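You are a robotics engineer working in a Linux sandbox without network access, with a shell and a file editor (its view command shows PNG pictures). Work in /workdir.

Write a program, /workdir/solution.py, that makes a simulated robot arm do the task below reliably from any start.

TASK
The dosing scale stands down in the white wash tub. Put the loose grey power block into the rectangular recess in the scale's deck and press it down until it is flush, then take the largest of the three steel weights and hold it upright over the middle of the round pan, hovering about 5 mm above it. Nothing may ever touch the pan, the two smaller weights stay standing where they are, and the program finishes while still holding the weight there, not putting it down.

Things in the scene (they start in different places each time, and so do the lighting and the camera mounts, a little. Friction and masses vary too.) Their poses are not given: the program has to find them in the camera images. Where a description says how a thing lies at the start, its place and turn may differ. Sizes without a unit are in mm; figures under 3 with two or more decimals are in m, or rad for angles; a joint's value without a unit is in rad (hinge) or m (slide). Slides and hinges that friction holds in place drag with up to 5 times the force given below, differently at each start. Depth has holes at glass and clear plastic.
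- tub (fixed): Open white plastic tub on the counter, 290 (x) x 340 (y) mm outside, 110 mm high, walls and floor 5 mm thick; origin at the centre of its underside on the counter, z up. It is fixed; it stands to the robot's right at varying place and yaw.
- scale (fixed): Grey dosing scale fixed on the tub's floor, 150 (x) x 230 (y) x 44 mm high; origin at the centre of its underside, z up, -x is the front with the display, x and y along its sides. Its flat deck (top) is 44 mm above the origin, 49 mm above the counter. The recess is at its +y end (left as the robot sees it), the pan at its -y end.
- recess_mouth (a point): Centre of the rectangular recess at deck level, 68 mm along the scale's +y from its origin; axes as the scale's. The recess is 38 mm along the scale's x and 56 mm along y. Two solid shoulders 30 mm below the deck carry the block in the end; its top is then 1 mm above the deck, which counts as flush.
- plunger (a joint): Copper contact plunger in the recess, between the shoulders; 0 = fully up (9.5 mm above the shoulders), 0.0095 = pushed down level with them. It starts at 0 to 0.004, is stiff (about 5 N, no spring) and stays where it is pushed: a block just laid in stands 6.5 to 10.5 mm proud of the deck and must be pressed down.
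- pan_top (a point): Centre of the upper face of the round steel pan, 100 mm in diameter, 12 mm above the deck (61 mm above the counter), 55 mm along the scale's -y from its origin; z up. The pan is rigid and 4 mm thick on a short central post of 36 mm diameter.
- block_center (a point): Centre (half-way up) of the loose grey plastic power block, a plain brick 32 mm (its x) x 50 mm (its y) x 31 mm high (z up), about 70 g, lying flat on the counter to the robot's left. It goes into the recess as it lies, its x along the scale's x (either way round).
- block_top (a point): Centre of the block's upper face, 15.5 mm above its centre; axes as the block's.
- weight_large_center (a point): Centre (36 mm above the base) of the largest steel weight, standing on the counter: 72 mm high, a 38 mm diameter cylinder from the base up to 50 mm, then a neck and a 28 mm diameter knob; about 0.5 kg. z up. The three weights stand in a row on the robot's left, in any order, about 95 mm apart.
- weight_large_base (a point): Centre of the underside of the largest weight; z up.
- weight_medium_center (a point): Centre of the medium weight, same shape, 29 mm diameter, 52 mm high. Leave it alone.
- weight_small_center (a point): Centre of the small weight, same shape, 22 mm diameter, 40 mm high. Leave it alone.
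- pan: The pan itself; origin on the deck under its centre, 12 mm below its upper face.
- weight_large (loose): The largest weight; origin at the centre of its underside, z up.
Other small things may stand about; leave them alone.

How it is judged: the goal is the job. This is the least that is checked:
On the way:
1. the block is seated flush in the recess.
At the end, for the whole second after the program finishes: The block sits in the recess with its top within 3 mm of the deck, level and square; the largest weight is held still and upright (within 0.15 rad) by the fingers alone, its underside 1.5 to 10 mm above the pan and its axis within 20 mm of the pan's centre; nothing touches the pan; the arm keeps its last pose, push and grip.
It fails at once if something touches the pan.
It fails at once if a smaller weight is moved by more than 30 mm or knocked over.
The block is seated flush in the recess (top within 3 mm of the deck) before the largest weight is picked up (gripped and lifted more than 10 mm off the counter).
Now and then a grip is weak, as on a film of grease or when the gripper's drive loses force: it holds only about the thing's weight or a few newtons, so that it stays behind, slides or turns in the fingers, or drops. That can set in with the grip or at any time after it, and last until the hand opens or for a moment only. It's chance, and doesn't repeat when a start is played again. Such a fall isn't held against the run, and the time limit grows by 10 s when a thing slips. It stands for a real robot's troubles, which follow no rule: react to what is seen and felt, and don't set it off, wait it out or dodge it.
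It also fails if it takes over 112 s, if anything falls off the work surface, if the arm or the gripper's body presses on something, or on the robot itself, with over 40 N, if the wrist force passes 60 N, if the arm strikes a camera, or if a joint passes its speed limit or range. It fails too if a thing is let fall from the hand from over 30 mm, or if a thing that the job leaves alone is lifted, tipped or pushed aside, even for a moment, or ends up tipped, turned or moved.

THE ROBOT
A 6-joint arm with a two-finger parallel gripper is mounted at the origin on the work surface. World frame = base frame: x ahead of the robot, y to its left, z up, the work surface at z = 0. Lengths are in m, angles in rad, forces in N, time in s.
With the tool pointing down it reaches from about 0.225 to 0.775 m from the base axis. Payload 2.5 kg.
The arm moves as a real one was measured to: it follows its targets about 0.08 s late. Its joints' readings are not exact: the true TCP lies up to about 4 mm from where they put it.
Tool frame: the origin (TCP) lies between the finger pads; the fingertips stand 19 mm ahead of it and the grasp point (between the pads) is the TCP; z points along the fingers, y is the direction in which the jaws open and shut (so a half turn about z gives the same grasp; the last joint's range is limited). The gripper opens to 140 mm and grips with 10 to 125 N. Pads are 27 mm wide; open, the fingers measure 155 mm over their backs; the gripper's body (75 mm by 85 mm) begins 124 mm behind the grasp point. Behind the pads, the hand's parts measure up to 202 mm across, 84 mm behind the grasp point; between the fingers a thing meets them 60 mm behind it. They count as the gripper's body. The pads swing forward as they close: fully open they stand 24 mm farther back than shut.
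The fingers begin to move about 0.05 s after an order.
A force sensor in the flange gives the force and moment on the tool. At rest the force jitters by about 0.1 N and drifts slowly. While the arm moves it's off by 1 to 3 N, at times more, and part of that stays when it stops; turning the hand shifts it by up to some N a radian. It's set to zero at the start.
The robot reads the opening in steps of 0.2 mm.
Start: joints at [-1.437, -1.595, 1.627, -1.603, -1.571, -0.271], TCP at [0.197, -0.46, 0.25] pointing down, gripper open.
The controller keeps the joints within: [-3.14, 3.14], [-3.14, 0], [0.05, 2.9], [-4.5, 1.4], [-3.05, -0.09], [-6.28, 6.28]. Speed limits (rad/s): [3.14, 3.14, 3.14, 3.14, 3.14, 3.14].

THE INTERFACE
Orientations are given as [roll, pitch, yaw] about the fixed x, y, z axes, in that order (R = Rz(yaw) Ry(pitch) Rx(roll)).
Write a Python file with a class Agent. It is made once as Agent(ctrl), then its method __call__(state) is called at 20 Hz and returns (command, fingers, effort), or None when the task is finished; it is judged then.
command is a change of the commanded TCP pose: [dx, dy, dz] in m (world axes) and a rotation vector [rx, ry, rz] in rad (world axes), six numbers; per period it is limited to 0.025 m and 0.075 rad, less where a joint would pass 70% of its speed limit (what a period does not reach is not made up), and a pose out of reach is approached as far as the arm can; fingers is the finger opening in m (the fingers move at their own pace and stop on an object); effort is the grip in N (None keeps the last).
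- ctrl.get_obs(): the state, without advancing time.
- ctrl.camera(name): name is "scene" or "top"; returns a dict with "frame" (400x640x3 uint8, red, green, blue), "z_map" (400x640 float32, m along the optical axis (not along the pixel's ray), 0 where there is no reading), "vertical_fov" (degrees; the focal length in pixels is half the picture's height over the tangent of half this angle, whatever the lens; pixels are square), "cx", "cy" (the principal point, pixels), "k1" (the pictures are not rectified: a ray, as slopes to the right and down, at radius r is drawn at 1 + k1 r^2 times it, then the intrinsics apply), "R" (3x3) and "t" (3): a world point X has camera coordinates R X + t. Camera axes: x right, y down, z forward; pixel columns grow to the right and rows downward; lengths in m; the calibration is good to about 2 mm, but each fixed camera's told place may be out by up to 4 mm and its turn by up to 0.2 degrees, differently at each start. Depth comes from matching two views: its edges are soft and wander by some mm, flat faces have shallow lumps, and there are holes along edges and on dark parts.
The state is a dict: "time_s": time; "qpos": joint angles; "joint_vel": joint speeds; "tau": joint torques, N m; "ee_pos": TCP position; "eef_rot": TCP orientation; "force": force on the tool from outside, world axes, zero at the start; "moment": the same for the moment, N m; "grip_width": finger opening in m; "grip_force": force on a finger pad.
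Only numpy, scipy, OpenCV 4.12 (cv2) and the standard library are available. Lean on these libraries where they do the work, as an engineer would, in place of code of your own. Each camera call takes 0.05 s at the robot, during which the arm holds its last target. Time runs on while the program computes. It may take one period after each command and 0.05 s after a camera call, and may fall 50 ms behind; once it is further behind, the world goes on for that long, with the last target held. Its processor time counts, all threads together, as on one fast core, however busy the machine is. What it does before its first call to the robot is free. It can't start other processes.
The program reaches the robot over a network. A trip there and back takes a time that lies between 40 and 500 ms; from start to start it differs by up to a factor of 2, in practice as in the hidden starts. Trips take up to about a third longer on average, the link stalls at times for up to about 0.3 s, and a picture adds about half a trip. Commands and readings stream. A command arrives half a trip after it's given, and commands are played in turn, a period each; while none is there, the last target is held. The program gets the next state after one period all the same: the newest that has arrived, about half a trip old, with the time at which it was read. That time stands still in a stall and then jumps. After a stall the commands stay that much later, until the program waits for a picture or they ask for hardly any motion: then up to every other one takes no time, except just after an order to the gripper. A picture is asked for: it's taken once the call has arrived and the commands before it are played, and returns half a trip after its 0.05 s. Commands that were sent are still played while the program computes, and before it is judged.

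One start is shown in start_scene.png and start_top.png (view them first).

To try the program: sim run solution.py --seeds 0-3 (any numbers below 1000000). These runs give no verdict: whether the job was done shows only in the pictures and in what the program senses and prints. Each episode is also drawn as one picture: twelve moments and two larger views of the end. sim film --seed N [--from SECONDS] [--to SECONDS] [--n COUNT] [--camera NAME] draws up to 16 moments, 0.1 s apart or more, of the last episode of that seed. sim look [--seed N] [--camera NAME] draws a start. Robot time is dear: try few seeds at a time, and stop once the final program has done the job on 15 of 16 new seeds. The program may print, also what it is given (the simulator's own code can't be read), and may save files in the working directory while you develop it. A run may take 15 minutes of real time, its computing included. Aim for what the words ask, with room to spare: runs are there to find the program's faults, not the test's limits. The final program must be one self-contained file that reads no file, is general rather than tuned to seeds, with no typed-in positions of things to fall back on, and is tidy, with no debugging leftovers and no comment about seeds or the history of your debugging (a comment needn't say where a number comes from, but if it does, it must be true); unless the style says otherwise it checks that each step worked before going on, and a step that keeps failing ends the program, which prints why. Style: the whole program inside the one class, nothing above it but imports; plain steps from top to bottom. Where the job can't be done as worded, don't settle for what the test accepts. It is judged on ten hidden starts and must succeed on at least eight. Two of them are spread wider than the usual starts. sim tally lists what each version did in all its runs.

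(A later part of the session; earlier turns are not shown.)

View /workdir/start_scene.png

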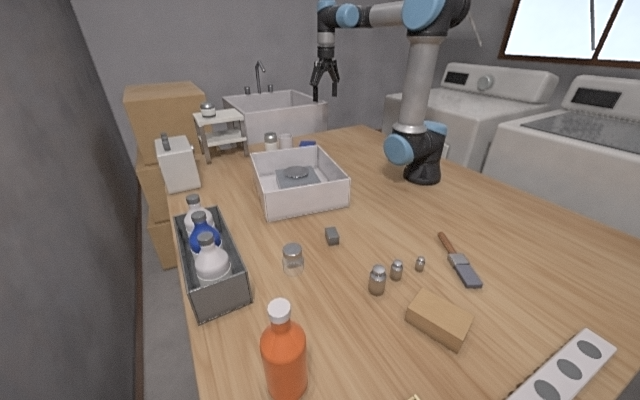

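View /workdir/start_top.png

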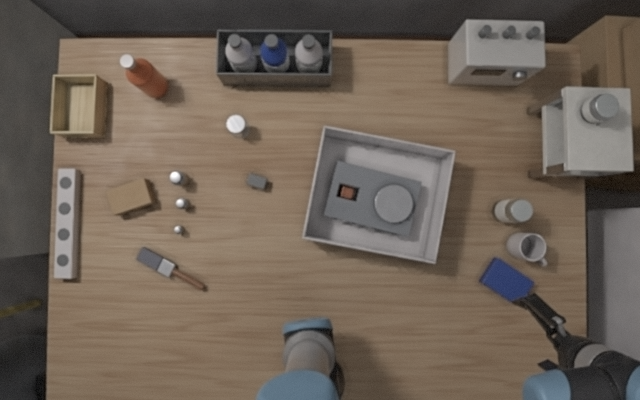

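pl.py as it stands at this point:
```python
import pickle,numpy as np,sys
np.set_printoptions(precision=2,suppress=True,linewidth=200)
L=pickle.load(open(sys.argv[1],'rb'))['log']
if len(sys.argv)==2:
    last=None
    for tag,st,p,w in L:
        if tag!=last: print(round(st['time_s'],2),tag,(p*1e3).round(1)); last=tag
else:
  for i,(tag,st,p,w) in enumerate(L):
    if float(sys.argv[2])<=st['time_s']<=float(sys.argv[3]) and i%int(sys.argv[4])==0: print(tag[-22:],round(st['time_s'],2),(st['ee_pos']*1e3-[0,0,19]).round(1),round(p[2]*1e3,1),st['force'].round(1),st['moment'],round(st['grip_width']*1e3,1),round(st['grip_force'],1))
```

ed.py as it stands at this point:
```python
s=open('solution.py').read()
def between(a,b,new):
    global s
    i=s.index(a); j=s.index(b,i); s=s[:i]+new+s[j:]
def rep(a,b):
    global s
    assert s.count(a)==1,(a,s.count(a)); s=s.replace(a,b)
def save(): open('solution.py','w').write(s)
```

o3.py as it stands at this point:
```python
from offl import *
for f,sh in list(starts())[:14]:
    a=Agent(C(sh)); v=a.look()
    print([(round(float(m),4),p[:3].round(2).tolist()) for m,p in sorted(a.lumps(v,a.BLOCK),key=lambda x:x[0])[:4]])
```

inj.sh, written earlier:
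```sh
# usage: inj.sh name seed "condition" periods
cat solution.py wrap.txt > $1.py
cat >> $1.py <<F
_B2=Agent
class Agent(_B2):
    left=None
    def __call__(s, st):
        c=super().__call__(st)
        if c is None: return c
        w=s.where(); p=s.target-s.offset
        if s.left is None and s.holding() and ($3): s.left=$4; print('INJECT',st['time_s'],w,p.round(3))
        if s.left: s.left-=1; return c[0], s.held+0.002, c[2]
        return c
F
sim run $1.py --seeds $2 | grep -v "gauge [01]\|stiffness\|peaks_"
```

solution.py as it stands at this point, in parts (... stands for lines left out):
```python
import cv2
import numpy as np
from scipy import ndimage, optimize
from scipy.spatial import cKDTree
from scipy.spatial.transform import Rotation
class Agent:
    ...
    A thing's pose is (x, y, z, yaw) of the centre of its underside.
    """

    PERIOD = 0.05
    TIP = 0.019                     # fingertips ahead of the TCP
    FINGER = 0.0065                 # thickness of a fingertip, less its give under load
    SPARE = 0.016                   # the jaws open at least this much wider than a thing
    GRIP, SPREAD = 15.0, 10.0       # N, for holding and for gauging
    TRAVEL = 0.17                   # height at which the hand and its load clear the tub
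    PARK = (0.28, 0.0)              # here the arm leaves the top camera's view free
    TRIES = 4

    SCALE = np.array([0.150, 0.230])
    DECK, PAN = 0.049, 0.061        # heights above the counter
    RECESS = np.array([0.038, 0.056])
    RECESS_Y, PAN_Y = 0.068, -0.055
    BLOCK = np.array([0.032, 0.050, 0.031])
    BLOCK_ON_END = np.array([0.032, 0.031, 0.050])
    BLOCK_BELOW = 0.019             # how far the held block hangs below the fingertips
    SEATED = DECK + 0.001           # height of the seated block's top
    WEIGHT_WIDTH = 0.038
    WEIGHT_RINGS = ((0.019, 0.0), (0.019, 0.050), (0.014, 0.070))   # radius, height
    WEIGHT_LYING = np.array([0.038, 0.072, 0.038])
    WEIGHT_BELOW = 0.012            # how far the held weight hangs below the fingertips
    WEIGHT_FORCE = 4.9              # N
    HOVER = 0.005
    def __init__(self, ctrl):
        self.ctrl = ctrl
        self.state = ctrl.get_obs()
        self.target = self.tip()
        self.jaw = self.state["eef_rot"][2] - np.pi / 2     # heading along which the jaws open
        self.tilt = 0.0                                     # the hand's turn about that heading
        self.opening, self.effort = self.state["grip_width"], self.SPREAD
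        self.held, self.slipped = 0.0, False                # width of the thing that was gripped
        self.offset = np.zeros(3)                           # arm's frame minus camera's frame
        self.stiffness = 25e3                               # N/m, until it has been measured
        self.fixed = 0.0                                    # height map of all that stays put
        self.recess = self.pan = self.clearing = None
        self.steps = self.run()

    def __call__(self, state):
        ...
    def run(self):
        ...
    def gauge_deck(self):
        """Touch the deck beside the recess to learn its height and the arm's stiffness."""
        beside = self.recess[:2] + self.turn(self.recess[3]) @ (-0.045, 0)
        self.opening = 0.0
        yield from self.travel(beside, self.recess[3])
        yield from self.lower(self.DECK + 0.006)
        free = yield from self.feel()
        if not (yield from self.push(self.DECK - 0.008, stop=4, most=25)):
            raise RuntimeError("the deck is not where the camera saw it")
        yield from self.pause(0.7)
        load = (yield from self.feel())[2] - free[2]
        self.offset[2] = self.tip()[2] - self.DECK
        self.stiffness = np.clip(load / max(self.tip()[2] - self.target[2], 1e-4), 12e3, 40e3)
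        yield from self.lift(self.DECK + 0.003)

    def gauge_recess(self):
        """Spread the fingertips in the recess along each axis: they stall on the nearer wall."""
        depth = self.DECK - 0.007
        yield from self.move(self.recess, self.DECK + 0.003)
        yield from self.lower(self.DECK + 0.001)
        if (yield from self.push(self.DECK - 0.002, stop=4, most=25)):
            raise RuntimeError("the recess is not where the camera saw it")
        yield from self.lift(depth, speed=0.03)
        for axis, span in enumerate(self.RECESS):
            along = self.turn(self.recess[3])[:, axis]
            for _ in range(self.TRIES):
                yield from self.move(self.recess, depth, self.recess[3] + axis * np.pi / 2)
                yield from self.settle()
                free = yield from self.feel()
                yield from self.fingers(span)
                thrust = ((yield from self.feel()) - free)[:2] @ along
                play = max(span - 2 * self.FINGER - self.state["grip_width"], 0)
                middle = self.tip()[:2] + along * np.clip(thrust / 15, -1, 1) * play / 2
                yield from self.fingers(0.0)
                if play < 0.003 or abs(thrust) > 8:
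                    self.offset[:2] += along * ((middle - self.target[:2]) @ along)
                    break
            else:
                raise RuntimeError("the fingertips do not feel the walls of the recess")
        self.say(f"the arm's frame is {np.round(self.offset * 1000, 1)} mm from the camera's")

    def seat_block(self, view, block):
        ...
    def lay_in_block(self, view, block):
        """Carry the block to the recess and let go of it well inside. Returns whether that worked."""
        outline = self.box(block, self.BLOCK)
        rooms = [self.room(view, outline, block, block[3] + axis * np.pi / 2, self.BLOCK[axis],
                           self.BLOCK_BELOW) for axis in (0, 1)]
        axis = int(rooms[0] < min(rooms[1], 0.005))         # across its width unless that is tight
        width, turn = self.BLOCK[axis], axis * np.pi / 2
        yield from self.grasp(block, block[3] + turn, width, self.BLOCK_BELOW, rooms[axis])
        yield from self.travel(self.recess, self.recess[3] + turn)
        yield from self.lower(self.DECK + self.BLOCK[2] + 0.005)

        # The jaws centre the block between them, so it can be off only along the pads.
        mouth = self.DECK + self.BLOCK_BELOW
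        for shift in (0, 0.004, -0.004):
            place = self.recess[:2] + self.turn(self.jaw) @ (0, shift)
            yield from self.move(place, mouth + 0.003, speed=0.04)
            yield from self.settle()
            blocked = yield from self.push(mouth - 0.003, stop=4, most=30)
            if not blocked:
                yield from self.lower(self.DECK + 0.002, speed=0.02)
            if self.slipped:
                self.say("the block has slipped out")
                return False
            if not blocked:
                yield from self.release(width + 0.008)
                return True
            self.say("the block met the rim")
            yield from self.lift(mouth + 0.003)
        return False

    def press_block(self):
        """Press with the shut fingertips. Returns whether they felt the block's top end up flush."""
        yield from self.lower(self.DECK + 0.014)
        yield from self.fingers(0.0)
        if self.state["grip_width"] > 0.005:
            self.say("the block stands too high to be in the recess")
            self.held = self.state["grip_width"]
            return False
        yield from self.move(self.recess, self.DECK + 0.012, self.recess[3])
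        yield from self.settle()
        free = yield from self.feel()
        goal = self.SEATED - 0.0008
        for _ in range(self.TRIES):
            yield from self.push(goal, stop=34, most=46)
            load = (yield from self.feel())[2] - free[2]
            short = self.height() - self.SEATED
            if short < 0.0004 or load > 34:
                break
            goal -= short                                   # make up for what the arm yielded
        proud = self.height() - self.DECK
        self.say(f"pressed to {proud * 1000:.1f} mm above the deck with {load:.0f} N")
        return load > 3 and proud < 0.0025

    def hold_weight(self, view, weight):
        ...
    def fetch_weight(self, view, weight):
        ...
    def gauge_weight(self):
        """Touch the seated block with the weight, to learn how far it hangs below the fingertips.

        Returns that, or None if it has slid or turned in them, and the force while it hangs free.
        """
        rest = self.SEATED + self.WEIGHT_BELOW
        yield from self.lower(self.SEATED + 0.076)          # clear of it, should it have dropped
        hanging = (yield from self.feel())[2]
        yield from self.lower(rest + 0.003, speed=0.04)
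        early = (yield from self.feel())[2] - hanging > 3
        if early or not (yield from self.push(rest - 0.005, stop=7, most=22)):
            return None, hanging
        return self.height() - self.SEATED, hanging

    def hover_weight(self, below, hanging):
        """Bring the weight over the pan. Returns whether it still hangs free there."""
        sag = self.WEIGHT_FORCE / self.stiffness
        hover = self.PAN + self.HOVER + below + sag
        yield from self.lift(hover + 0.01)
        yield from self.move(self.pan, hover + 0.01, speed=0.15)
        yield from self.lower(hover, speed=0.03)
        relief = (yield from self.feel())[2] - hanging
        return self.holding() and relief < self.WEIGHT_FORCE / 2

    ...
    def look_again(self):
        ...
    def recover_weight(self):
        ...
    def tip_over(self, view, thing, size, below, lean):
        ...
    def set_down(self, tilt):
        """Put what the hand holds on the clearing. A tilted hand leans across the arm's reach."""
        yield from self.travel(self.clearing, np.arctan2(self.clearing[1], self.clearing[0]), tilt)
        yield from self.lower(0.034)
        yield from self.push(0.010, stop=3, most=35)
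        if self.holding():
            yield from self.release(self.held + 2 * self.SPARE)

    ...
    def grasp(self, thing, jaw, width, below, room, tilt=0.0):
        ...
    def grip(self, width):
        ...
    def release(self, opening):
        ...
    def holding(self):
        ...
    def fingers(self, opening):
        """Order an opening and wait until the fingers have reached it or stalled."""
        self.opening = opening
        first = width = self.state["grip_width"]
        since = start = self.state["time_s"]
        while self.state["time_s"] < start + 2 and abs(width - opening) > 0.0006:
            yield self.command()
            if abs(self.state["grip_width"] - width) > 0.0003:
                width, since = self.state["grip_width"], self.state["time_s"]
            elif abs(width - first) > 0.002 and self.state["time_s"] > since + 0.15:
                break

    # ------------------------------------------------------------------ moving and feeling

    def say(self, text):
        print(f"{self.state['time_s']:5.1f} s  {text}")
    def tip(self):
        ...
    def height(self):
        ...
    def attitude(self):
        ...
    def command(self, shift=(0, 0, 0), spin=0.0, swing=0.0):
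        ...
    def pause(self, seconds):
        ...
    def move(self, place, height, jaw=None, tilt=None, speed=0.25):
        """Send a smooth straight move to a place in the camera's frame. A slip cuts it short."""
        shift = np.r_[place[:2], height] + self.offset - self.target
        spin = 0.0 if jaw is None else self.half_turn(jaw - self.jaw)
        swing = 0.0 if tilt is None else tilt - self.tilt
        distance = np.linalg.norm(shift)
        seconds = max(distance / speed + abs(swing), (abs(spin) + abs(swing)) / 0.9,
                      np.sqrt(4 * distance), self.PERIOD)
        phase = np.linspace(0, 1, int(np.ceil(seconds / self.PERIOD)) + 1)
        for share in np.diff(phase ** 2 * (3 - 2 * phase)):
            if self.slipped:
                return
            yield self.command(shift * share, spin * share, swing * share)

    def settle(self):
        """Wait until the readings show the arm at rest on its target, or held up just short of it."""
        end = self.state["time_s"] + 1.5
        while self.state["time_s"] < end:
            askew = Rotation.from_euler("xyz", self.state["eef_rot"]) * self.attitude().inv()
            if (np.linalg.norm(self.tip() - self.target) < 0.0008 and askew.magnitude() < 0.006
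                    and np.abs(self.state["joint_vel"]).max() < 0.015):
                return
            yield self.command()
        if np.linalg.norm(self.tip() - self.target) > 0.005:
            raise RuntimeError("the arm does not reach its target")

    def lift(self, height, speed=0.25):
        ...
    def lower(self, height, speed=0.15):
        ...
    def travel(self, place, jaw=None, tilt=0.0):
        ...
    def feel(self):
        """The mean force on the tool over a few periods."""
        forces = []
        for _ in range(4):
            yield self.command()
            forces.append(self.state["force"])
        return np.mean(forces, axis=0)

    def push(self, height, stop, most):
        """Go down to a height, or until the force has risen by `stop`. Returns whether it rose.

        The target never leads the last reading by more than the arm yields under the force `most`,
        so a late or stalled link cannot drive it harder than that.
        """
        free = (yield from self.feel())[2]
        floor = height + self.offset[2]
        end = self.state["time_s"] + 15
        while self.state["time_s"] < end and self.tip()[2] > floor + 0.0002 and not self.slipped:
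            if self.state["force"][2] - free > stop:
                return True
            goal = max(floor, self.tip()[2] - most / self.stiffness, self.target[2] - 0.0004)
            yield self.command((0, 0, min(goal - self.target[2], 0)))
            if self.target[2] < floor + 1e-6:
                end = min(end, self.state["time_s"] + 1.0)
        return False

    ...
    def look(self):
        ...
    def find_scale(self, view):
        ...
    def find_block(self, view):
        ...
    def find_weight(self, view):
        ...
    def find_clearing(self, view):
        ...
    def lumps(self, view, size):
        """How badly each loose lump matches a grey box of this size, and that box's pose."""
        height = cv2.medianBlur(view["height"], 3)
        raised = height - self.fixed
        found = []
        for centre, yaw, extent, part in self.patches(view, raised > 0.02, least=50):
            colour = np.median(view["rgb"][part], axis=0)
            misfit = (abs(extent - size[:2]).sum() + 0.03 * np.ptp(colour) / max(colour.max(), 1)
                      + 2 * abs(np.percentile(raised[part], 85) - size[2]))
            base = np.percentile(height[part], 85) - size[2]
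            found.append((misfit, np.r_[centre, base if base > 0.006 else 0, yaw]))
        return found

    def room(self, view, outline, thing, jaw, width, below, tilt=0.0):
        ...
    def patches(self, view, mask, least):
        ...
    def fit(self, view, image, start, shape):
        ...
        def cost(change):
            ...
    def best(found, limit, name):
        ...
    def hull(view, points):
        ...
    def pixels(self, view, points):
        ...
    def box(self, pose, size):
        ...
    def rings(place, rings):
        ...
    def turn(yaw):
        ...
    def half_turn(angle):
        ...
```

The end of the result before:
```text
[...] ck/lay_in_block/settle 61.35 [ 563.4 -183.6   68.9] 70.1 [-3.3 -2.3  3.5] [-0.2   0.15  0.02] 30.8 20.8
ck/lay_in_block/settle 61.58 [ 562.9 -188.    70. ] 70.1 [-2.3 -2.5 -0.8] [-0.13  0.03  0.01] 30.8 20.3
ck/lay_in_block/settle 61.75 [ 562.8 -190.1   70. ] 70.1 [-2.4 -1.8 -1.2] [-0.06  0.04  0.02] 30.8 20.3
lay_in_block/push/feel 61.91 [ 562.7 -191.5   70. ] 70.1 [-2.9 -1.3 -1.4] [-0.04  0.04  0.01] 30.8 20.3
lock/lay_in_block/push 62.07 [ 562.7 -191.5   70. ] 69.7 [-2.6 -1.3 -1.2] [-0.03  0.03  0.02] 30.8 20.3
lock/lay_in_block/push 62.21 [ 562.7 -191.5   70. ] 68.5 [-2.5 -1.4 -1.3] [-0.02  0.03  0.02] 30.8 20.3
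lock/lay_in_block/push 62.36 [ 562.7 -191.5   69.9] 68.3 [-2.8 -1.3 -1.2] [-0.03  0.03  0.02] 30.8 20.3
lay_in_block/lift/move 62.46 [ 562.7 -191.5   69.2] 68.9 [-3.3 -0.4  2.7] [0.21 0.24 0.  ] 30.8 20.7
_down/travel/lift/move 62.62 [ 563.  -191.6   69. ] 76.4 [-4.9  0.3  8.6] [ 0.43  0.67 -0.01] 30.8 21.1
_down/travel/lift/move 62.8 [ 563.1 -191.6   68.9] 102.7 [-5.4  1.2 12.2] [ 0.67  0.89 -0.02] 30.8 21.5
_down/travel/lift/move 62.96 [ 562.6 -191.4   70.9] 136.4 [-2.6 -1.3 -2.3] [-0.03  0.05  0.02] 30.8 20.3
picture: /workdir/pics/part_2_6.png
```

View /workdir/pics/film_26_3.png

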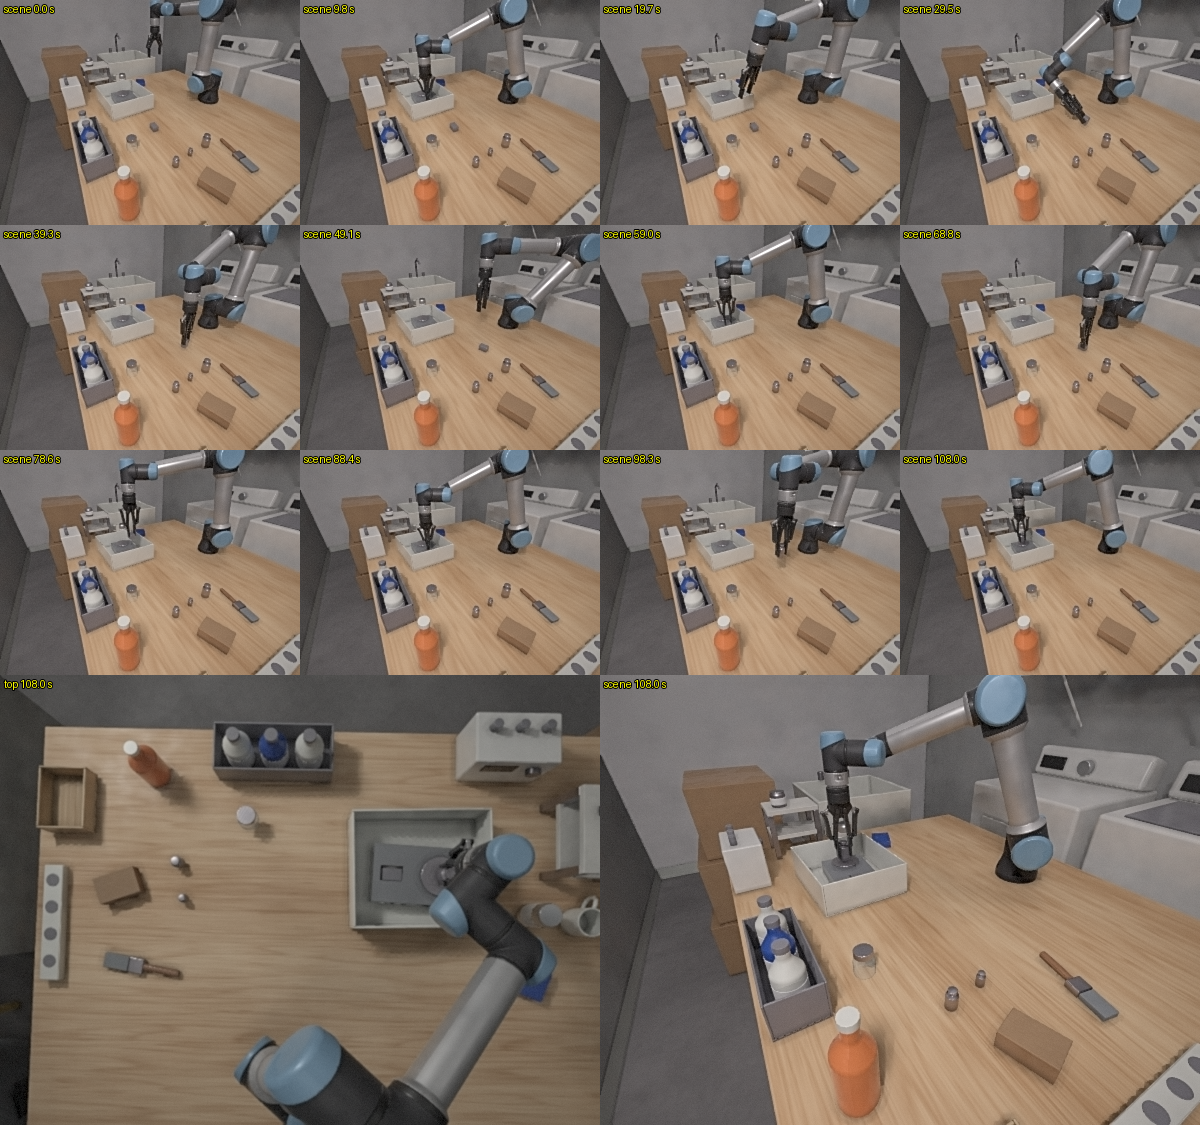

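```bash
cd /workdir; python3 pl.py logs/18349604.pkl 60.9 62.8 1;echo; python3 pl.py logs/18349604.pkl 69.9 72.2 2; echo;  python3 pl.py logs/18331454.pkl 51.5 56 2
```

View /workdir/pics/part_2_6.png

```text
asp/grasp/grip/fingers 60.92 [615.3  66.6   8.9] 9.0 [-4.3  0.8  2.1] [-0.27 -0.67 -0.09] 69.9 0.0
asp/grasp/grip/fingers 60.98 [615.4  66.6   8.9] 9.0 [-4.5  0.7  2. ] [-0.27 -0.66 -0.11] 69.9 0.0
asp/grasp/grip/fingers 60.99 [615.4  66.6   9. ] 9.0 [-4.3  0.4  1.8] [-0.28 -0.67 -0.1 ] 69.9 0.0
asp/grasp/grip/fingers 61.04 [615.4  66.6   9. ] 9.0 [-4.2  0.7  1.9] [-0.28 -0.66 -0.1 ] 69.9 0.0
asp/grasp/grip/fingers 61.12 [615.4  66.6   9. ] 9.0 [-4.5  0.5  1.9] [-0.27 -0.66 -0.09] 69.9 0.0
asp/grasp/grip/fingers 61.17 [615.4  66.6   9. ] 9.0 [-4.6  0.5  1.8] [-0.27 -0.66 -0.08] 69.9 0.0
asp/grasp/grip/fingers 61.2 [615.4  66.6   9. ] 9.0 [-4.5  0.5  2.1] [-0.28 -0.67 -0.09] 69.9 0.0
asp/grasp/grip/fingers 61.25 [615.4  66.6   9. ] 9.0 [-4.3  0.4  1.5] [-0.28 -0.68 -0.1 ] 69.0 0.0
asp/grasp/grip/fingers 61.3 [615.5  66.6   9. ] 9.0 [-4.6  0.4  1.8] [-0.27 -0.67 -0.11] 58.0 0.0
asp/grasp/grip/fingers 61.35 [615.4  66.6   9. ] 9.0 [ -5.6 -10.5   4. ] [-3.05 -0.37  1.17] 45.8 3.2
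asp/grasp/grip/fingers 61.4 [615.5  66.6   9.1] 9.0 [-5.5  0.8  3.2] [-0.11 -0.37 -0.12] 38.9 16.3
asp/grasp/grip/fingers 61.48 [615.5  66.6   9.1] 9.0 [-4.7  0.8  3.1] [-0.19 -0.42 -0.1 ] 38.9 16.4
asp/grasp/grip/fingers 61.52 [615.5  66.6   9.1] 9.0 [-4.8  0.4  3.4] [-0.18 -0.41 -0.11] 38.9 16.4
asp/grasp/grip/fingers 61.53 [615.5  66.7   9.1] 9.0 [-3.1  1.   1.7] [-0.21 -1.04 -0.46] 37.7 11.7
asp/grasp/grip/fingers 61.55 [615.5  66.7   9.1] 9.0 [-6.8 -5.9  1.7] [-2.11 -0.1   0.62] 36.3 22.1
asp/grasp/grip/fingers 61.6 [615.5  66.6   9.1] 9.0 [-4.6  0.7  3.3] [-0.18 -0.54 -0.14] 36.3 22.7
_down/travel/lift/move 61.72 [615.5  66.6   9.1] 10.8 [-4.7  0.6  3. ] [-0.2  -0.56 -0.12] 36.3 22.6
_down/travel/lift/move 61.75 [615.5  66.6   9.1] 15.9 [-4.7  0.9  2.9] [-0.2  -0.55 -0.13] 36.3 22.6
_down/travel/lift/move 61.8 [615.5  66.6   9.1] 23.8 [-4.9  0.7  2.9] [-0.21 -0.55 -0.14] 36.3 22.6
_down/travel/lift/move 61.85 [615.5  66.6   9.1] 34.0 [-4.6  0.7  3. ] [-0.2  -0.55 -0.12] 36.3 22.6
_down/travel/lift/move 61.9 [615.5  66.6   9.1] 46.1 [-4.9  0.5  3. ] [-0.2  -0.55 -0.13] 36.3 22.6
_down/travel/lift/move 61.97 [615.5  66.6   9.1] 59.6 [-5.   0.6  2.9] [-0.2  -0.55 -0.13] 36.3 22.6
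_down/travel/lift/move 62.01 [615.5  66.6   9.1] 74.1 [-4.8  0.6  2.9] [-0.2  -0.56 -0.12] 36.3 22.6
_down/travel/lift/move 62.06 [615.4  66.6   9.4] 89.0 [-4.8  0.2 -2.4] [-0.43 -1.21 -0.11] 36.3 22.2
_down/travel/lift/move 62.11 [615.1  66.7  11.3] 103.9 [-5.2  0.2 -3.1] [-0.32 -1.02 -0.12] 36.3 21.3
_down/travel/lift/move 62.16 [615.2  66.7  14.4] 118.4 [-4.6 -0.9 -2.4] [-0.38 -1.05 -0.07] 36.3 19.5
_down/travel/lift/move 62.21 [615.   66.7  18.8] 131.9 [-4.2  0.5 -3.9] [-0.33 -1.07 -0.11] 36.3 16.5
_down/travel/lift/move 62.26 [615.   66.7  26.4] 144.0 [-4.3  1.1 -0.3] [-0.24 -0.77 -0.13] 34.3 14.1
/set_down/lower/settle 62.29 [615.3  66.7  32. ] 144.0 [-4.   0.8  0. ] [-0.27 -0.73 -0.11] 32.2 0.1
/set_down/lower/settle 62.34 [615.2  66.7  41.9] 144.0 [-5.7  0.2  0.2] [-0.3  -0.74 -0.09] 32.0 0.0
/set_down/lower/settle 62.42 [615.3  66.7  61.1] 144.0 [-4.9 -1.   0.5] [-0.29 -0.71 -0.07] 32.0 0.0
/set_down/lower/settle 62.46 [615.4  66.6  73.1] 144.0 [-6.1 -0.1  1. ] [-0.28 -0.7  -0.09] 32.0 0.0
/set_down/lower/settle 62.49 [615.5  66.6  83. ] 144.0 [-5.1 -1.   1.1] [-0.27 -0.69 -0.08] 32.0 0.0
/set_down/lower/settle 62.54 [615.6  66.6  97.9] 144.0 [-5.2 -0.6  3.3] [-0.29 -0.64 -0.11] 32.0 0.0
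/set_down/lower/settle 62.61 [615.7  66.6 117.2] 144.0 [-4.3 -0.5  1.3] [-0.27 -0.66 -0.09] 32.0 0.0
/set_down/lower/settle 62.67 [615.8  66.6 134.7] 144.0 [-3.6  0.5  4.3] [-0.21 -0.48 -0.09] 32.0 0.0
/set_down/lower/settle 62.73 [616.2  66.5 142.3] 144.0 [-3.9  0.2  4.7] [-0.22 -0.47 -0.09] 32.0 0.0
/set_down/lower/settle 62.73 [616.2  66.5 142.9] 144.0 [-4.3 -0.3  4.1] [-0.22 -0.5  -0.07] 32.0 0.0
/set_down/lower/settle 62.78 [615.9  66.6 144.3] 144.0 [-5.  -0.2  2.3] [-0.26 -0.64 -0.07] 32.0 0.0

asp/grasp/lower/settle 69.9 [615.1  70.6  51.3] 9.0 [-5.8  0.2  1.3] [-0.27 -0.68 -0.1 ] 69.9 0.0
asp/grasp/lower/settle 70.01 [615.   70.6  32.1] 9.0 [-4.7  0.7  2. ] [-0.27 -0.68 -0.1 ] 69.9 0.0
asp/grasp/lower/settle 70.09 [615.   70.7  20.6] 9.0 [-4.5 -0.1  1.9] [-0.27 -0.7  -0.1 ] 69.9 0.0
asp/grasp/lower/settle 70.18 [614.9  70.7  12.2] 9.0 [-5.6 -0.3  1.9] [-0.3  -0.69 -0.08] 69.9 0.0
asp/grasp/grip/fingers 70.31 [615.   70.7   8.9] 9.0 [-4.7 -0.   2.2] [-0.28 -0.67 -0.08] 69.9 0.0
asp/grasp/grip/fingers 70.42 [615.1  70.6   9. ] 9.0 [-4.6 -0.3  2.6] [-0.27 -0.65 -0.09] 69.9 0.0
asp/grasp/grip/fingers 70.47 [615.1  70.6   9. ] 9.0 [-4.6  0.   2.4] [-0.27 -0.66 -0.08] 69.9 0.0
asp/grasp/grip/fingers 70.6 [615.1  70.6   9. ] 9.0 [-4.7 -0.1  2.6] [-0.27 -0.64 -0.09] 69.9 0.0
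asp/grasp/grip/fingers 70.69 [615.1  70.6   9. ] 9.0 [-4.7 -0.3  2.4] [-0.27 -0.64 -0.09] 69.9 0.0
asp/grasp/grip/fingers 70.78 [615.1  70.6   9. ] 9.0 [-5.  -0.2  2.4] [-0.28 -0.65 -0.08] 49.7 0.0
asp/grasp/grip/fingers 70.88 [615.2  70.7   9.2] 9.0 [-4.8  0.2  4.3] [-0.1  -0.42 -0.13] 36.6 17.5
asp/grasp/grip/fingers 71.02 [615.2  70.7   9.2] 9.0 [-4.9 -0.   4.1] [-0.13 -0.4  -0.12] 36.6 17.5
_down/travel/lift/move 71.12 [615.2  70.7   9.2] 15.9 [-4.9  0.2  4.1] [-0.14 -0.41 -0.12] 36.6 17.5
_down/travel/lift/move 71.21 [615.2  70.7   9.2] 34.0 [-4.8  0.2  4. ] [-0.13 -0.41 -0.12] 36.6 17.5
_down/travel/lift/move 71.31 [615.2  70.7   9.2] 59.6 [-5.   0.1  4.2] [-0.13 -0.41 -0.12] 36.6 17.5
_down/travel/lift/move 71.39 [615.1  70.7   9.3] 89.0 [-4.9  0.3 -1.7] [-0.28 -1.26 -0.16] 36.6 17.1
_down/travel/lift/move 71.51 [614.6  70.7  15.8] 118.4 [-5.2  1.1 -5.7] [-0.48 -1.5  -0.09] 36.6 16.9
_down/travel/lift/move 71.58 [614.7  70.7  27.9] 144.0 [-5.6  1.4 -4.8] [-0.48 -1.49 -0.11] 36.6 16.9
_down/travel/lift/move 71.71 [615.   70.6  58.4] 162.1 [-4.6  0.6 -5.5] [-0.45 -1.44 -0.11] 36.6 17.0
_down/travel/lift/move 71.81 [615.2  70.6  87.6] 169.0 [-4.4 -0.8 -3.8] [-0.43 -1.31 -0.08] 36.6 17.0
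r/set_down/travel/move 71.9 [615.2  70.6 110.8] 169.0 [-5.5  1.  -5.4] [-0.45 -1.39 -0.1 ] 36.6 17.0
r/set_down/travel/move 71.97 [615.2  70.6 130.3] 169.0 [-4.9  0.1 -3.6] [-0.42 -1.3  -0.12] 36.6 17.0
r/set_down/travel/move 72.08 [615.4  70.6 154.2] 169.0 [-5.3  0.6 -1.6] [-0.38 -1.22 -0.11] 36.6 17.0
r/set_down/travel/move 72.17 [615.5  70.6 165.2] 169.0 [-5.3  0.8 -0.3] [-0.39 -1.14 -0.12] 36.6 17.0

asp/grasp/grip/fingers 51.56 [362.7 164.2  18. ] 18.1 [-2.3 -2.1 -0.7] [-0.07  0.02  0.02] 63.9 0.0
asp/grasp/grip/fingers 51.66 [362.8 164.2  18. ] 18.1 [-2.8 -2.3 -0.6] [-0.05  0.03  0.03] 63.9 0.0
asp/grasp/grip/fingers 51.73 [362.8 164.2  18. ] 18.1 [-2.7 -2.5 -0.7] [-0.06  0.02  0.02] 63.9 0.0
asp/grasp/grip/fingers 51.83 [362.8 164.2  18. ] 18.1 [-2.5 -2.5 -0.8] [-0.05  0.01  0.03] 63.9 0.0
asp/grasp/grip/fingers 51.95 [362.9 164.2  18.1] 18.1 [-2.6 -2.4 -0.9] [-0.05  0.02  0.03] 41.6 0.0
asp/grasp/grip/fingers 52.06 [363.  164.2  18.2] 18.1 [-2.1 -2.1  1.3] [-0.    0.03  0.03] 31.3 15.1
asp/grasp/grip/fingers 52.13 [363.  164.2  18.2] 18.1 [-2.2 -2.2  1.1] [-0.    0.03  0.02] 31.3 15.1
block/travel/lift/move 52.24 [363.  164.2  18.2] 24.5 [-2.1 -2.2  1.2] [0.01 0.03 0.02] 31.3 15.1
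block/travel/lift/move 52.36 [363.  164.2  18.2] 41.6 [-2.3 -2.2  0.9] [0.   0.03 0.03] 31.3 15.1
block/travel/lift/move 52.46 [363.  164.2  18.2] 65.8 [-2.4 -2.2  1.3] [0.   0.04 0.02] 31.3 15.1
block/travel/lift/move 52.55 [362.7 164.2  18.8] 93.6 [-2.5 -1.3 -3.3] [-0.04  0.02  0.03] 31.3 14.9
block/travel/lift/move 52.65 [362.4 164.1  26.9] 121.3 [-2.2 -2.1 -2.9] [-0.05  0.03  0.03] 31.3 14.9
block/travel/lift/move 52.74 [362.5 164.1  43. ] 145.5 [-1.9 -2.1 -2. ] [-0.05  0.02  0.02] 31.3 14.9
block/travel/lift/move 52.85 [362.8 164.2  69.5] 162.6 [-1.5 -2.3 -2. ] [-0.05  0.02  0.02] 31.3 14.9
block/travel/lift/move 52.96 [363.  164.2  99.5] 169.1 [-1.9 -2.4 -1. ] [-0.05  0.03  0.02] 31.3 14.9
y_in_block/travel/move 53.05 [363.1 164.2 124.5] 169.1 [-2.5 -1.6 -1. ] [-0.05  0.04  0.02] 31.3 14.9
y_in_block/travel/move 53.16 [363.2 164.2 149.3] 169.1 [-2.9 -2.8  0.2] [-0.05  0.02  0.02] 31.3 14.9
y_in_block/travel/move 53.25 [363.2 164.2 163.4] 169.1 [-2.4 -1.9  0.4] [-0.04  0.04  0.03] 31.3 14.9
y_in_block/travel/move 53.35 [363.4 163.7 168.8] 169.1 [-2.6 -1.  -0.3] [0.1  0.1  0.02] 31.3 14.9
y_in_block/travel/move 53.45 [365.9 158.9 169.1] 169.1 [-2.8 -1.7 -1.1] [0.12 0.12 0.03] 31.3 14.9
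y_in_block/travel/move 53.56 [373.  146.4 169. ] 169.1 [-2.6 -2.  -1.2] [0.05 0.15 0.03] 31.1 15.2
y_in_block/travel/move 53.66 [383.  129.  169.1] 169.1 [-1.9 -1.  -0.5] [0.05 0.08 0.01] 31.5 8.8
y_in_block/travel/move 53.7 [388.  120.3 169.1] 169.1 [-3.6 -2.1 -2.1] [0.07 0.11 0.02] 30.8 20.1
y_in_block/travel/move 53.85 [409.2  83.2 169.1] 169.1 [-3.3 -2.4 -2.6] [0.01 0.06 0.01] 30.8 20.1
y_in_block/travel/move 53.96 [426.9  52.1 169.1] 169.1 [-1.2 -1.4 -1.3] [-0.    0.06  0.02] 30.8 20.1
y_in_block/travel/move 54.06 [444.4  21.3 169.1] 169.1 [-3.3 -3.  -1.8] [-0.02  0.05  0.02] 30.8 20.1
y_in_block/travel/move 54.16 [462.5 -10.4 169.1] 169.1 [-2.6 -2.2 -0.1] [-0.04  0.03  0.01] 30.8 20.1
y_in_block/travel/move 54.26 [480.5 -42.2 169.1] 169.1 [-2.1 -3.1 -1.5] [-0.07  0.02  0.02] 30.8 20.1
y_in_block/travel/move 54.35 [496.6 -70.5 169.1] 169.1 [-1.7 -1.7 -1. ] [-0.08 -0.    0.01] 30.8 20.1
y_in_block/travel/move 54.41 [506.4 -87.9 169.1] 169.1 [-1.9 -1.7 -2.6] [-0.1   0.03  0.02] 30.8 20.1
y_in_block/travel/move 54.56 [ 529.4 -128.4  169. ] 169.1 [-3.  -2.8 -1.4] [-0.14 -0.02  0.02] 30.8 20.1
_block/lower/lift/move 54.66 [ 542.1 -150.9  169. ] 167.4 [-2.4 -1.9 -1.6] [-0.15 -0.03  0.01] 30.8 20.1
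_block/lower/lift/move 54.77 [ 552.9 -170.   168.9] 155.8 [-1.6 -1.3 -2.4] [-0.17 -0.04  0.02] 30.8 20.1
_block/lower/lift/move 54.83 [ 557.2 -177.6  168.8] 137.1 [-2.  -3.3 -1.8] [-0.17 -0.04  0.02] 30.8 20.1
_block/lower/lift/move 54.96 [ 562.4 -186.8  168.8] 116.0 [-1.8 -3.  -0.5] [-0.18 -0.04  0.02] 30.8 20.1
_block/lower/lift/move 55.06 [ 563.1 -187.7  164.8] 97.3 [-2.7 -2.   1.2] [-0.05  0.03  0.02] 30.8 20.1
_block/lower/lift/move 55.1 [ 563.2 -187.7  160.5] 85.7 [-2.4 -0.9 -0.1] [-0.03  0.02  0.03] 30.8 20.1
_in_block/lower/settle 55.26 [ 563.1 -187.6  132.4] 84.1 [-2.5 -2.5 -1.1] [-0.03  0.04  0.02] 30.8 20.1
_in_block/lower/settle 55.35 [ 563.  -187.5  113.4] 84.1 [-2.9 -1.9 -0.2] [-0.02  0.03  0.02] 30.8 20.1
_in_block/lower/settle 55.46 [ 562.7 -187.4   94.4] 84.1 [-3.1 -1.7 -2.2] [-0.04  0.04  0.02] 30.8 20.1
_in_block/lower/settle 55.56 [ 562.6 -187.3   85.1] 84.1 [-2.9 -1.9 -2.6] [-0.04  0.04  0.02] 30.8 20.1
lock/lay_in_block/move 55.66 [ 562.8 -187.4   83.8] 83.3 [-2.6 -1.9 -0.5] [-0.03  0.03  0.02] 30.8 20.1
lock/lay_in_block/move 55.76 [ 562.9 -187.5   83.9] 78.5 [-3.  -2.1 -0.6] [-0.03  0.03  0.02] 30.8 20.1
lock/lay_in_block/move 55.84 [ 562.9 -187.5   84. ] 72.8 [-2.9 -2.1 -0.4] [-0.03  0.03  0.02] 30.8 20.1
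lock/lay_in_block/move 55.92 [ 562.9 -187.5   84. ] 70.1 [-2.6 -1.8 -0.8] [-0.03  0.04  0.01] 30.8 20.1
```

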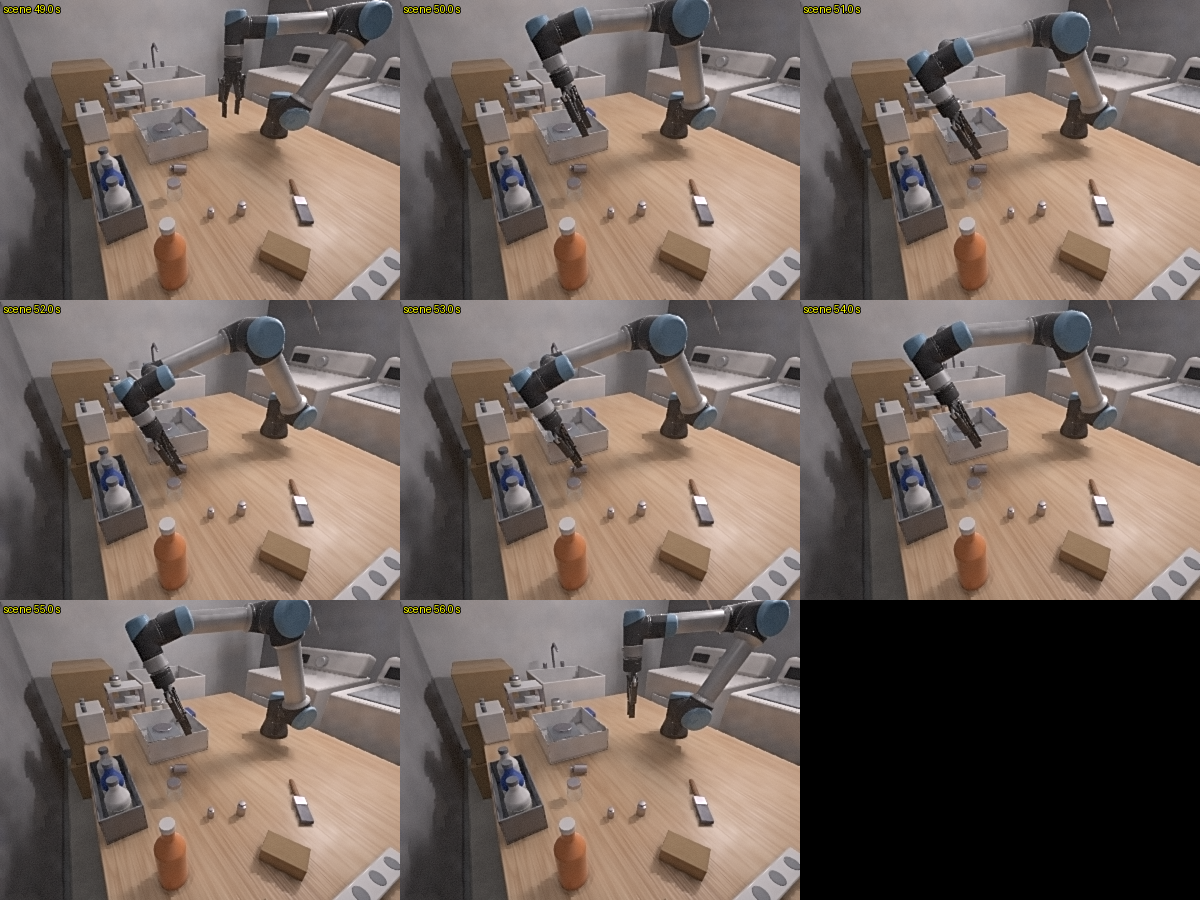

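```bash
cd /workdir; python3 - <<'E'
from ed import *
rep("GRIP, SPREAD = 15.0, 10.0       # N, for holding and for gauging","FIRM, GENTLE = 18.0, 10.0       # N; a gently held thing slides before the wrist is overloaded")
rep("self.SPREAD","self.GENTLE"); rep("self.GRIP","self.FIRM")
rep("self.push(self.DECK - 0.008, stop=4","self.push(self.DECK - 0.008, free, stop=4")
rep("load = (yield from self.feel())[2] - free[2]\n        self.offset","load = (yield from self.feel())[2] - free[2]\n        self.offset")
rep("        if (yield from self.push(self.DECK - 0.002, stop=4","        free = yield from self.feel()\n        if (yield from self.push(self.DECK - 0.002, free, stop=4")
rep("thrust / 15","thrust / 12")
rep('''        yield from self.lower(self.DECK + self.BLOCK[2] + 0.005)
''','''        yield from self.lower(self.DECK + self.BLOCK[2] + 0.005)    # clear of it, should it have dropped
        self.effort = self.GENTLE
        free = yield from self.feel()
''')
rep("self.push(mouth - 0.003, stop","self.push(mouth - 0.003, free, stop")
rep("self.push(goal, stop","self.push(goal, free, stop")
rep('''        hanging = (yield from self.feel())[2]
''','''        self.effort = self.GENTLE
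        hanging = yield from self.feel()
''')
rep("(yield from self.feel())[2] - hanging > 3","(yield from self.feel())[2] - hanging[2] > 3")
rep("self.push(rest - 0.005, stop","self.push(rest - 0.005, hanging, stop")
rep("(yield from self.feel())[2] - hanging\n","(yield from self.feel())[2] - hanging[2]\n")
rep("        sag = self","        self.effort = self.FIRM\n        sag = self")
rep('''        yield from self.lower(0.034)
        yield from self.push(0.010, stop=3, most=35)''','''        yield from self.lower(0.055)
        free = yield from self.feel()
        yield from self.lower(0.030, speed=0.04)
        yield from self.push(0.010, free, stop=4, most=35)''')
rep("def push(self, height, stop, most)","def push(self, height, free, stop, most)")
rep("or until the force has risen by `stop`. Returns whether it rose.","or until the force is `stop` above `free`. Returns whether it was.")
rep("        free = (yield from self.feel())[2]\n        floor","        floor")
rep('self.state["force"][2] - free > stop','self.state["force"][2] - free[2] > stop')
rep('self.state["time_s"] + 1.0)','self.state["time_s"] + 1.2)')
rep('''        seconds = max(distance / speed + abs(swing), (abs(spin) + abs(swing)) / 0.9,
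                      np.sqrt(4 * distance), self.PERIOD)''','''        seconds = max(distance / speed + abs(spin) / 2 + abs(swing), (abs(spin) + abs(swing)) / 0.9,
                      np.sqrt(4 * distance), self.PERIOD)''')
between('        end = self.state["time_s"] + 1.5','    def lift(','''        start = self.state["time_s"]
        while self.state["time_s"] < start + 4:
            distance = np.linalg.norm(self.tip() - self.target)
            askew = Rotation.from_euler("xyz", self.state["eef_rot"]) * self.attitude().inv()
            there = distance < 0.0008 and askew.magnitude() < 0.006
            held_up = distance < 0.005 and self.state["time_s"] > start + 1.5
            if (there or held_up) and np.abs(self.state["joint_vel"]).max() < 0.015:
                return
            yield self.command()
        raise RuntimeError("the arm does not reach its target")

''')
rep('''        for centre, yaw, extent, part in self.patches(view, raised > 0.02, least=50):''','''        level = (raised > 0.02) & (raised < size[2] + 0.013)    # parts it from a taller neighbour
        for centre, yaw, extent, part in self.patches(view, level, least=50):''')
save()
s=open('wrap.txt').read().replace("r[0] and round(r[0],4)","r[0] and round(r[0],4)")
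E
python3 o3.py | cut -c1-110
cat solution.py wrap.txt > iM.py; cat >> iM.py <<'E'
_B2=Agent
class Agent(_B2):
    def run(s):
        yield from super().run()
        yield from s.pause(1.0)
        h=s.height(); free=yield from s.feel()
        t=yield from s.push(h-0.012,free,stop=5,most=15)
        print('GAP mm',t,(h-s.height())*1000)
E
sim run iM.py --seeds 8-9 > M.txt &
bash inj.sh iD 7 "'fetch_weight/travel/move' in w and p[1]<0.15" 1 > D.txt; wait; cat M.txt D.txt
```

```text
[(0.0105, [0.54, 0.11, 0.0]), (0.0244, [0.46, -0.64, 0.01]), (0.033, [0.64, -0.15, 0.01]), (0.0332, [0.45, -0.
[(0.0064, [0.58, 0.18, 0.0]), (0.0413, [0.41, -0.53, 0.01]), (0.0434, [0.4, -0.59, 0.01]), (0.0461, [0.73, -0.
[(0.0129, [0.54, 0.2, 0.0]), (0.0483, [0.34, 0.39, 0.0]), (0.0489, [0.59, -0.05, 0.01]), (0.0496, [0.4, -0.43,
[(0.0052, [0.37, 0.31, 0.0]), (0.0458, [0.4, -0.57, 0.01]), (0.0494, [0.55, 0.05, 0.01]), (0.0534, [0.4, -0.51
[(0.0102, [0.48, 0.15, 0.0]), (0.0318, [0.74, -0.18, 0.01]), (0.033, [0.42, -0.59, 0.01]), (0.0468, [0.42, -0.
[(0.0088, [0.54, 0.29, 0.0]), (0.0363, [0.38, -0.56, 0.01]), (0.0398, [0.53, 0.57, 0.01]), (0.0438, [0.4, -0.5
[(0.0133, [0.54, 0.2, 0.0]), (0.035, [0.6, -0.07, 0.01]), (0.0447, [0.34, 0.39, 0.0]), (0.0567, [0.53, -0.09, 
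[(0.0074, [0.37, 0.3, 0.0]), (0.0483, [0.4, -0.57, 0.01]), (0.0529, [0.8, 0.1, 0.01]), (0.0575, [0.55, 0.05, 0
[(0.0065, [0.58, 0.18, 0.0]), (0.0382, [0.64, -0.31, 0.01]), (0.0417, [0.41, -0.53, 0.01]), (0.0461, [0.51, -0
[(0.0047, [0.54, 0.11, 0.0]), (0.0324, [0.46, -0.64, 0.01]), (0.0325, [0.45, -0.7, 0.01]), (0.0508, [0.57, -0.
[(0.0051, [0.54, 0.29, 0.0]), (0.049, [0.4, -0.5, 0.01]), (0.0536, [0.38, -0.57, 0.01]), (0.0538, [0.6, -0.34,
[(0.016, [0.48, 0.15, 0.0]), (0.0339, [0.42, -0.59, 0.01]), (0.0455, [0.74, -0.18, 0.01]), (0.0458, [0.42, -0.
[(0.0068, [0.38, 0.26, 0.0]), (0.0411, [0.42, -0.59, 0.01]), (0.0501, [0.47, -0.37, 0.01]), (0.0507, [0.5, -0.
[(0.0085, [0.4, 0.21, 0.0]), (0.046, [0.35, -0.53, 0.01]), (0.05, [0.46, -0.04, 0.01]), (0.0508, [0.81, 0.16, 
seed 8: ran (57.43 s, 0.23 s of it while the program computed)
  peaks (forces smoothed over 0.04 s; joint_speed as a share of its limit): {'wrist_N': 25.45, 'joint_speed': 0.42}
  printed:
         the scale [0.0068] / 0.05
         the block [0.0101, 0.0406] / 0.04
         the largest weight [0.0113, 0.0253] / 0.022
     18.4 s  the arm's frame is [-2.9  0.2 -1.2] mm from the camera's
         grasp [ 0.473  0.2    0.    -0.248] room 0.072 k 26094
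     37.6 s  pressed to 1.1 mm above the deck with 18 N
         grasp [0.392 0.355 0.   ] room 0.026 k 26094
         below 0.0119
     51.6 s  the block is flush and the weight hovers over the pan
    GAP mm True 4.623665048434367
    logs/18603896.pkl
seed 9: ran (57.21 s, 0.12 s of it while the program computed)
  peaks (forces smoothed over 0.04 s; joint_speed as a share of its limit): {'wrist_N': 24.67, 'joint_speed': 0.43}
  printed:
         the scale [0.0054] / 0.05
         the block [0.0138, 0.043] / 0.04
         the largest weight [0.0111, 0.0259] / 0.022
     17.9 s  the arm's frame is [-7.4 -3.9 -1.2] mm from the camera's
         grasp [ 0.606  0.275  0.    -0.823] room 0.047 k 24148
     37.9 s  pressed to 1.1 mm above the deck with 14 N
         grasp [0.368 0.281 0.   ] room 0.054 k 24148
         below 0.0122
     51.5 s  the block is flush and the weight hovers over the pan
    GAP mm True 4.518692265902013
    logs/18604734.pkl
seed 8 drawn, picture: /workdir/pics/film_31_8.png
seed 9 drawn, picture: /workdir/pics/film_31_9.png
2 run
seed 7: stopped at 50.16 s: the force at the wrist passed 60 N (50.16 s, 0.16 s of it while the program computed)
  peaks (forces smoothed over 0.04 s; joint_speed as a share of its limit): {'wrist_N': 60.45, 'joint_speed': 0.42}
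  printed:
         the scale [0.009] / 0.05
         the block [0.0085, 0.046] / 0.04
         the largest weight [0.0122, 0.0249] / 0.022
     19.1 s  the arm's frame is [-2.   0.2 -1.4] mm from the camera's
         grasp [ 0.4    0.211  0.    -0.245] room 0.086 k 30284
     39.6 s  pressed to 1.1 mm above the deck with 20 N
         grasp [0.506 0.417 0.   ] room 0.034 k 30284
    INJECT 46.525 hold_weight/fetch_weight/travel/move [0.48  0.149 0.17 ]
seed 7 drawn, picture: /workdir/pics/film_32_7.png
1 run
```

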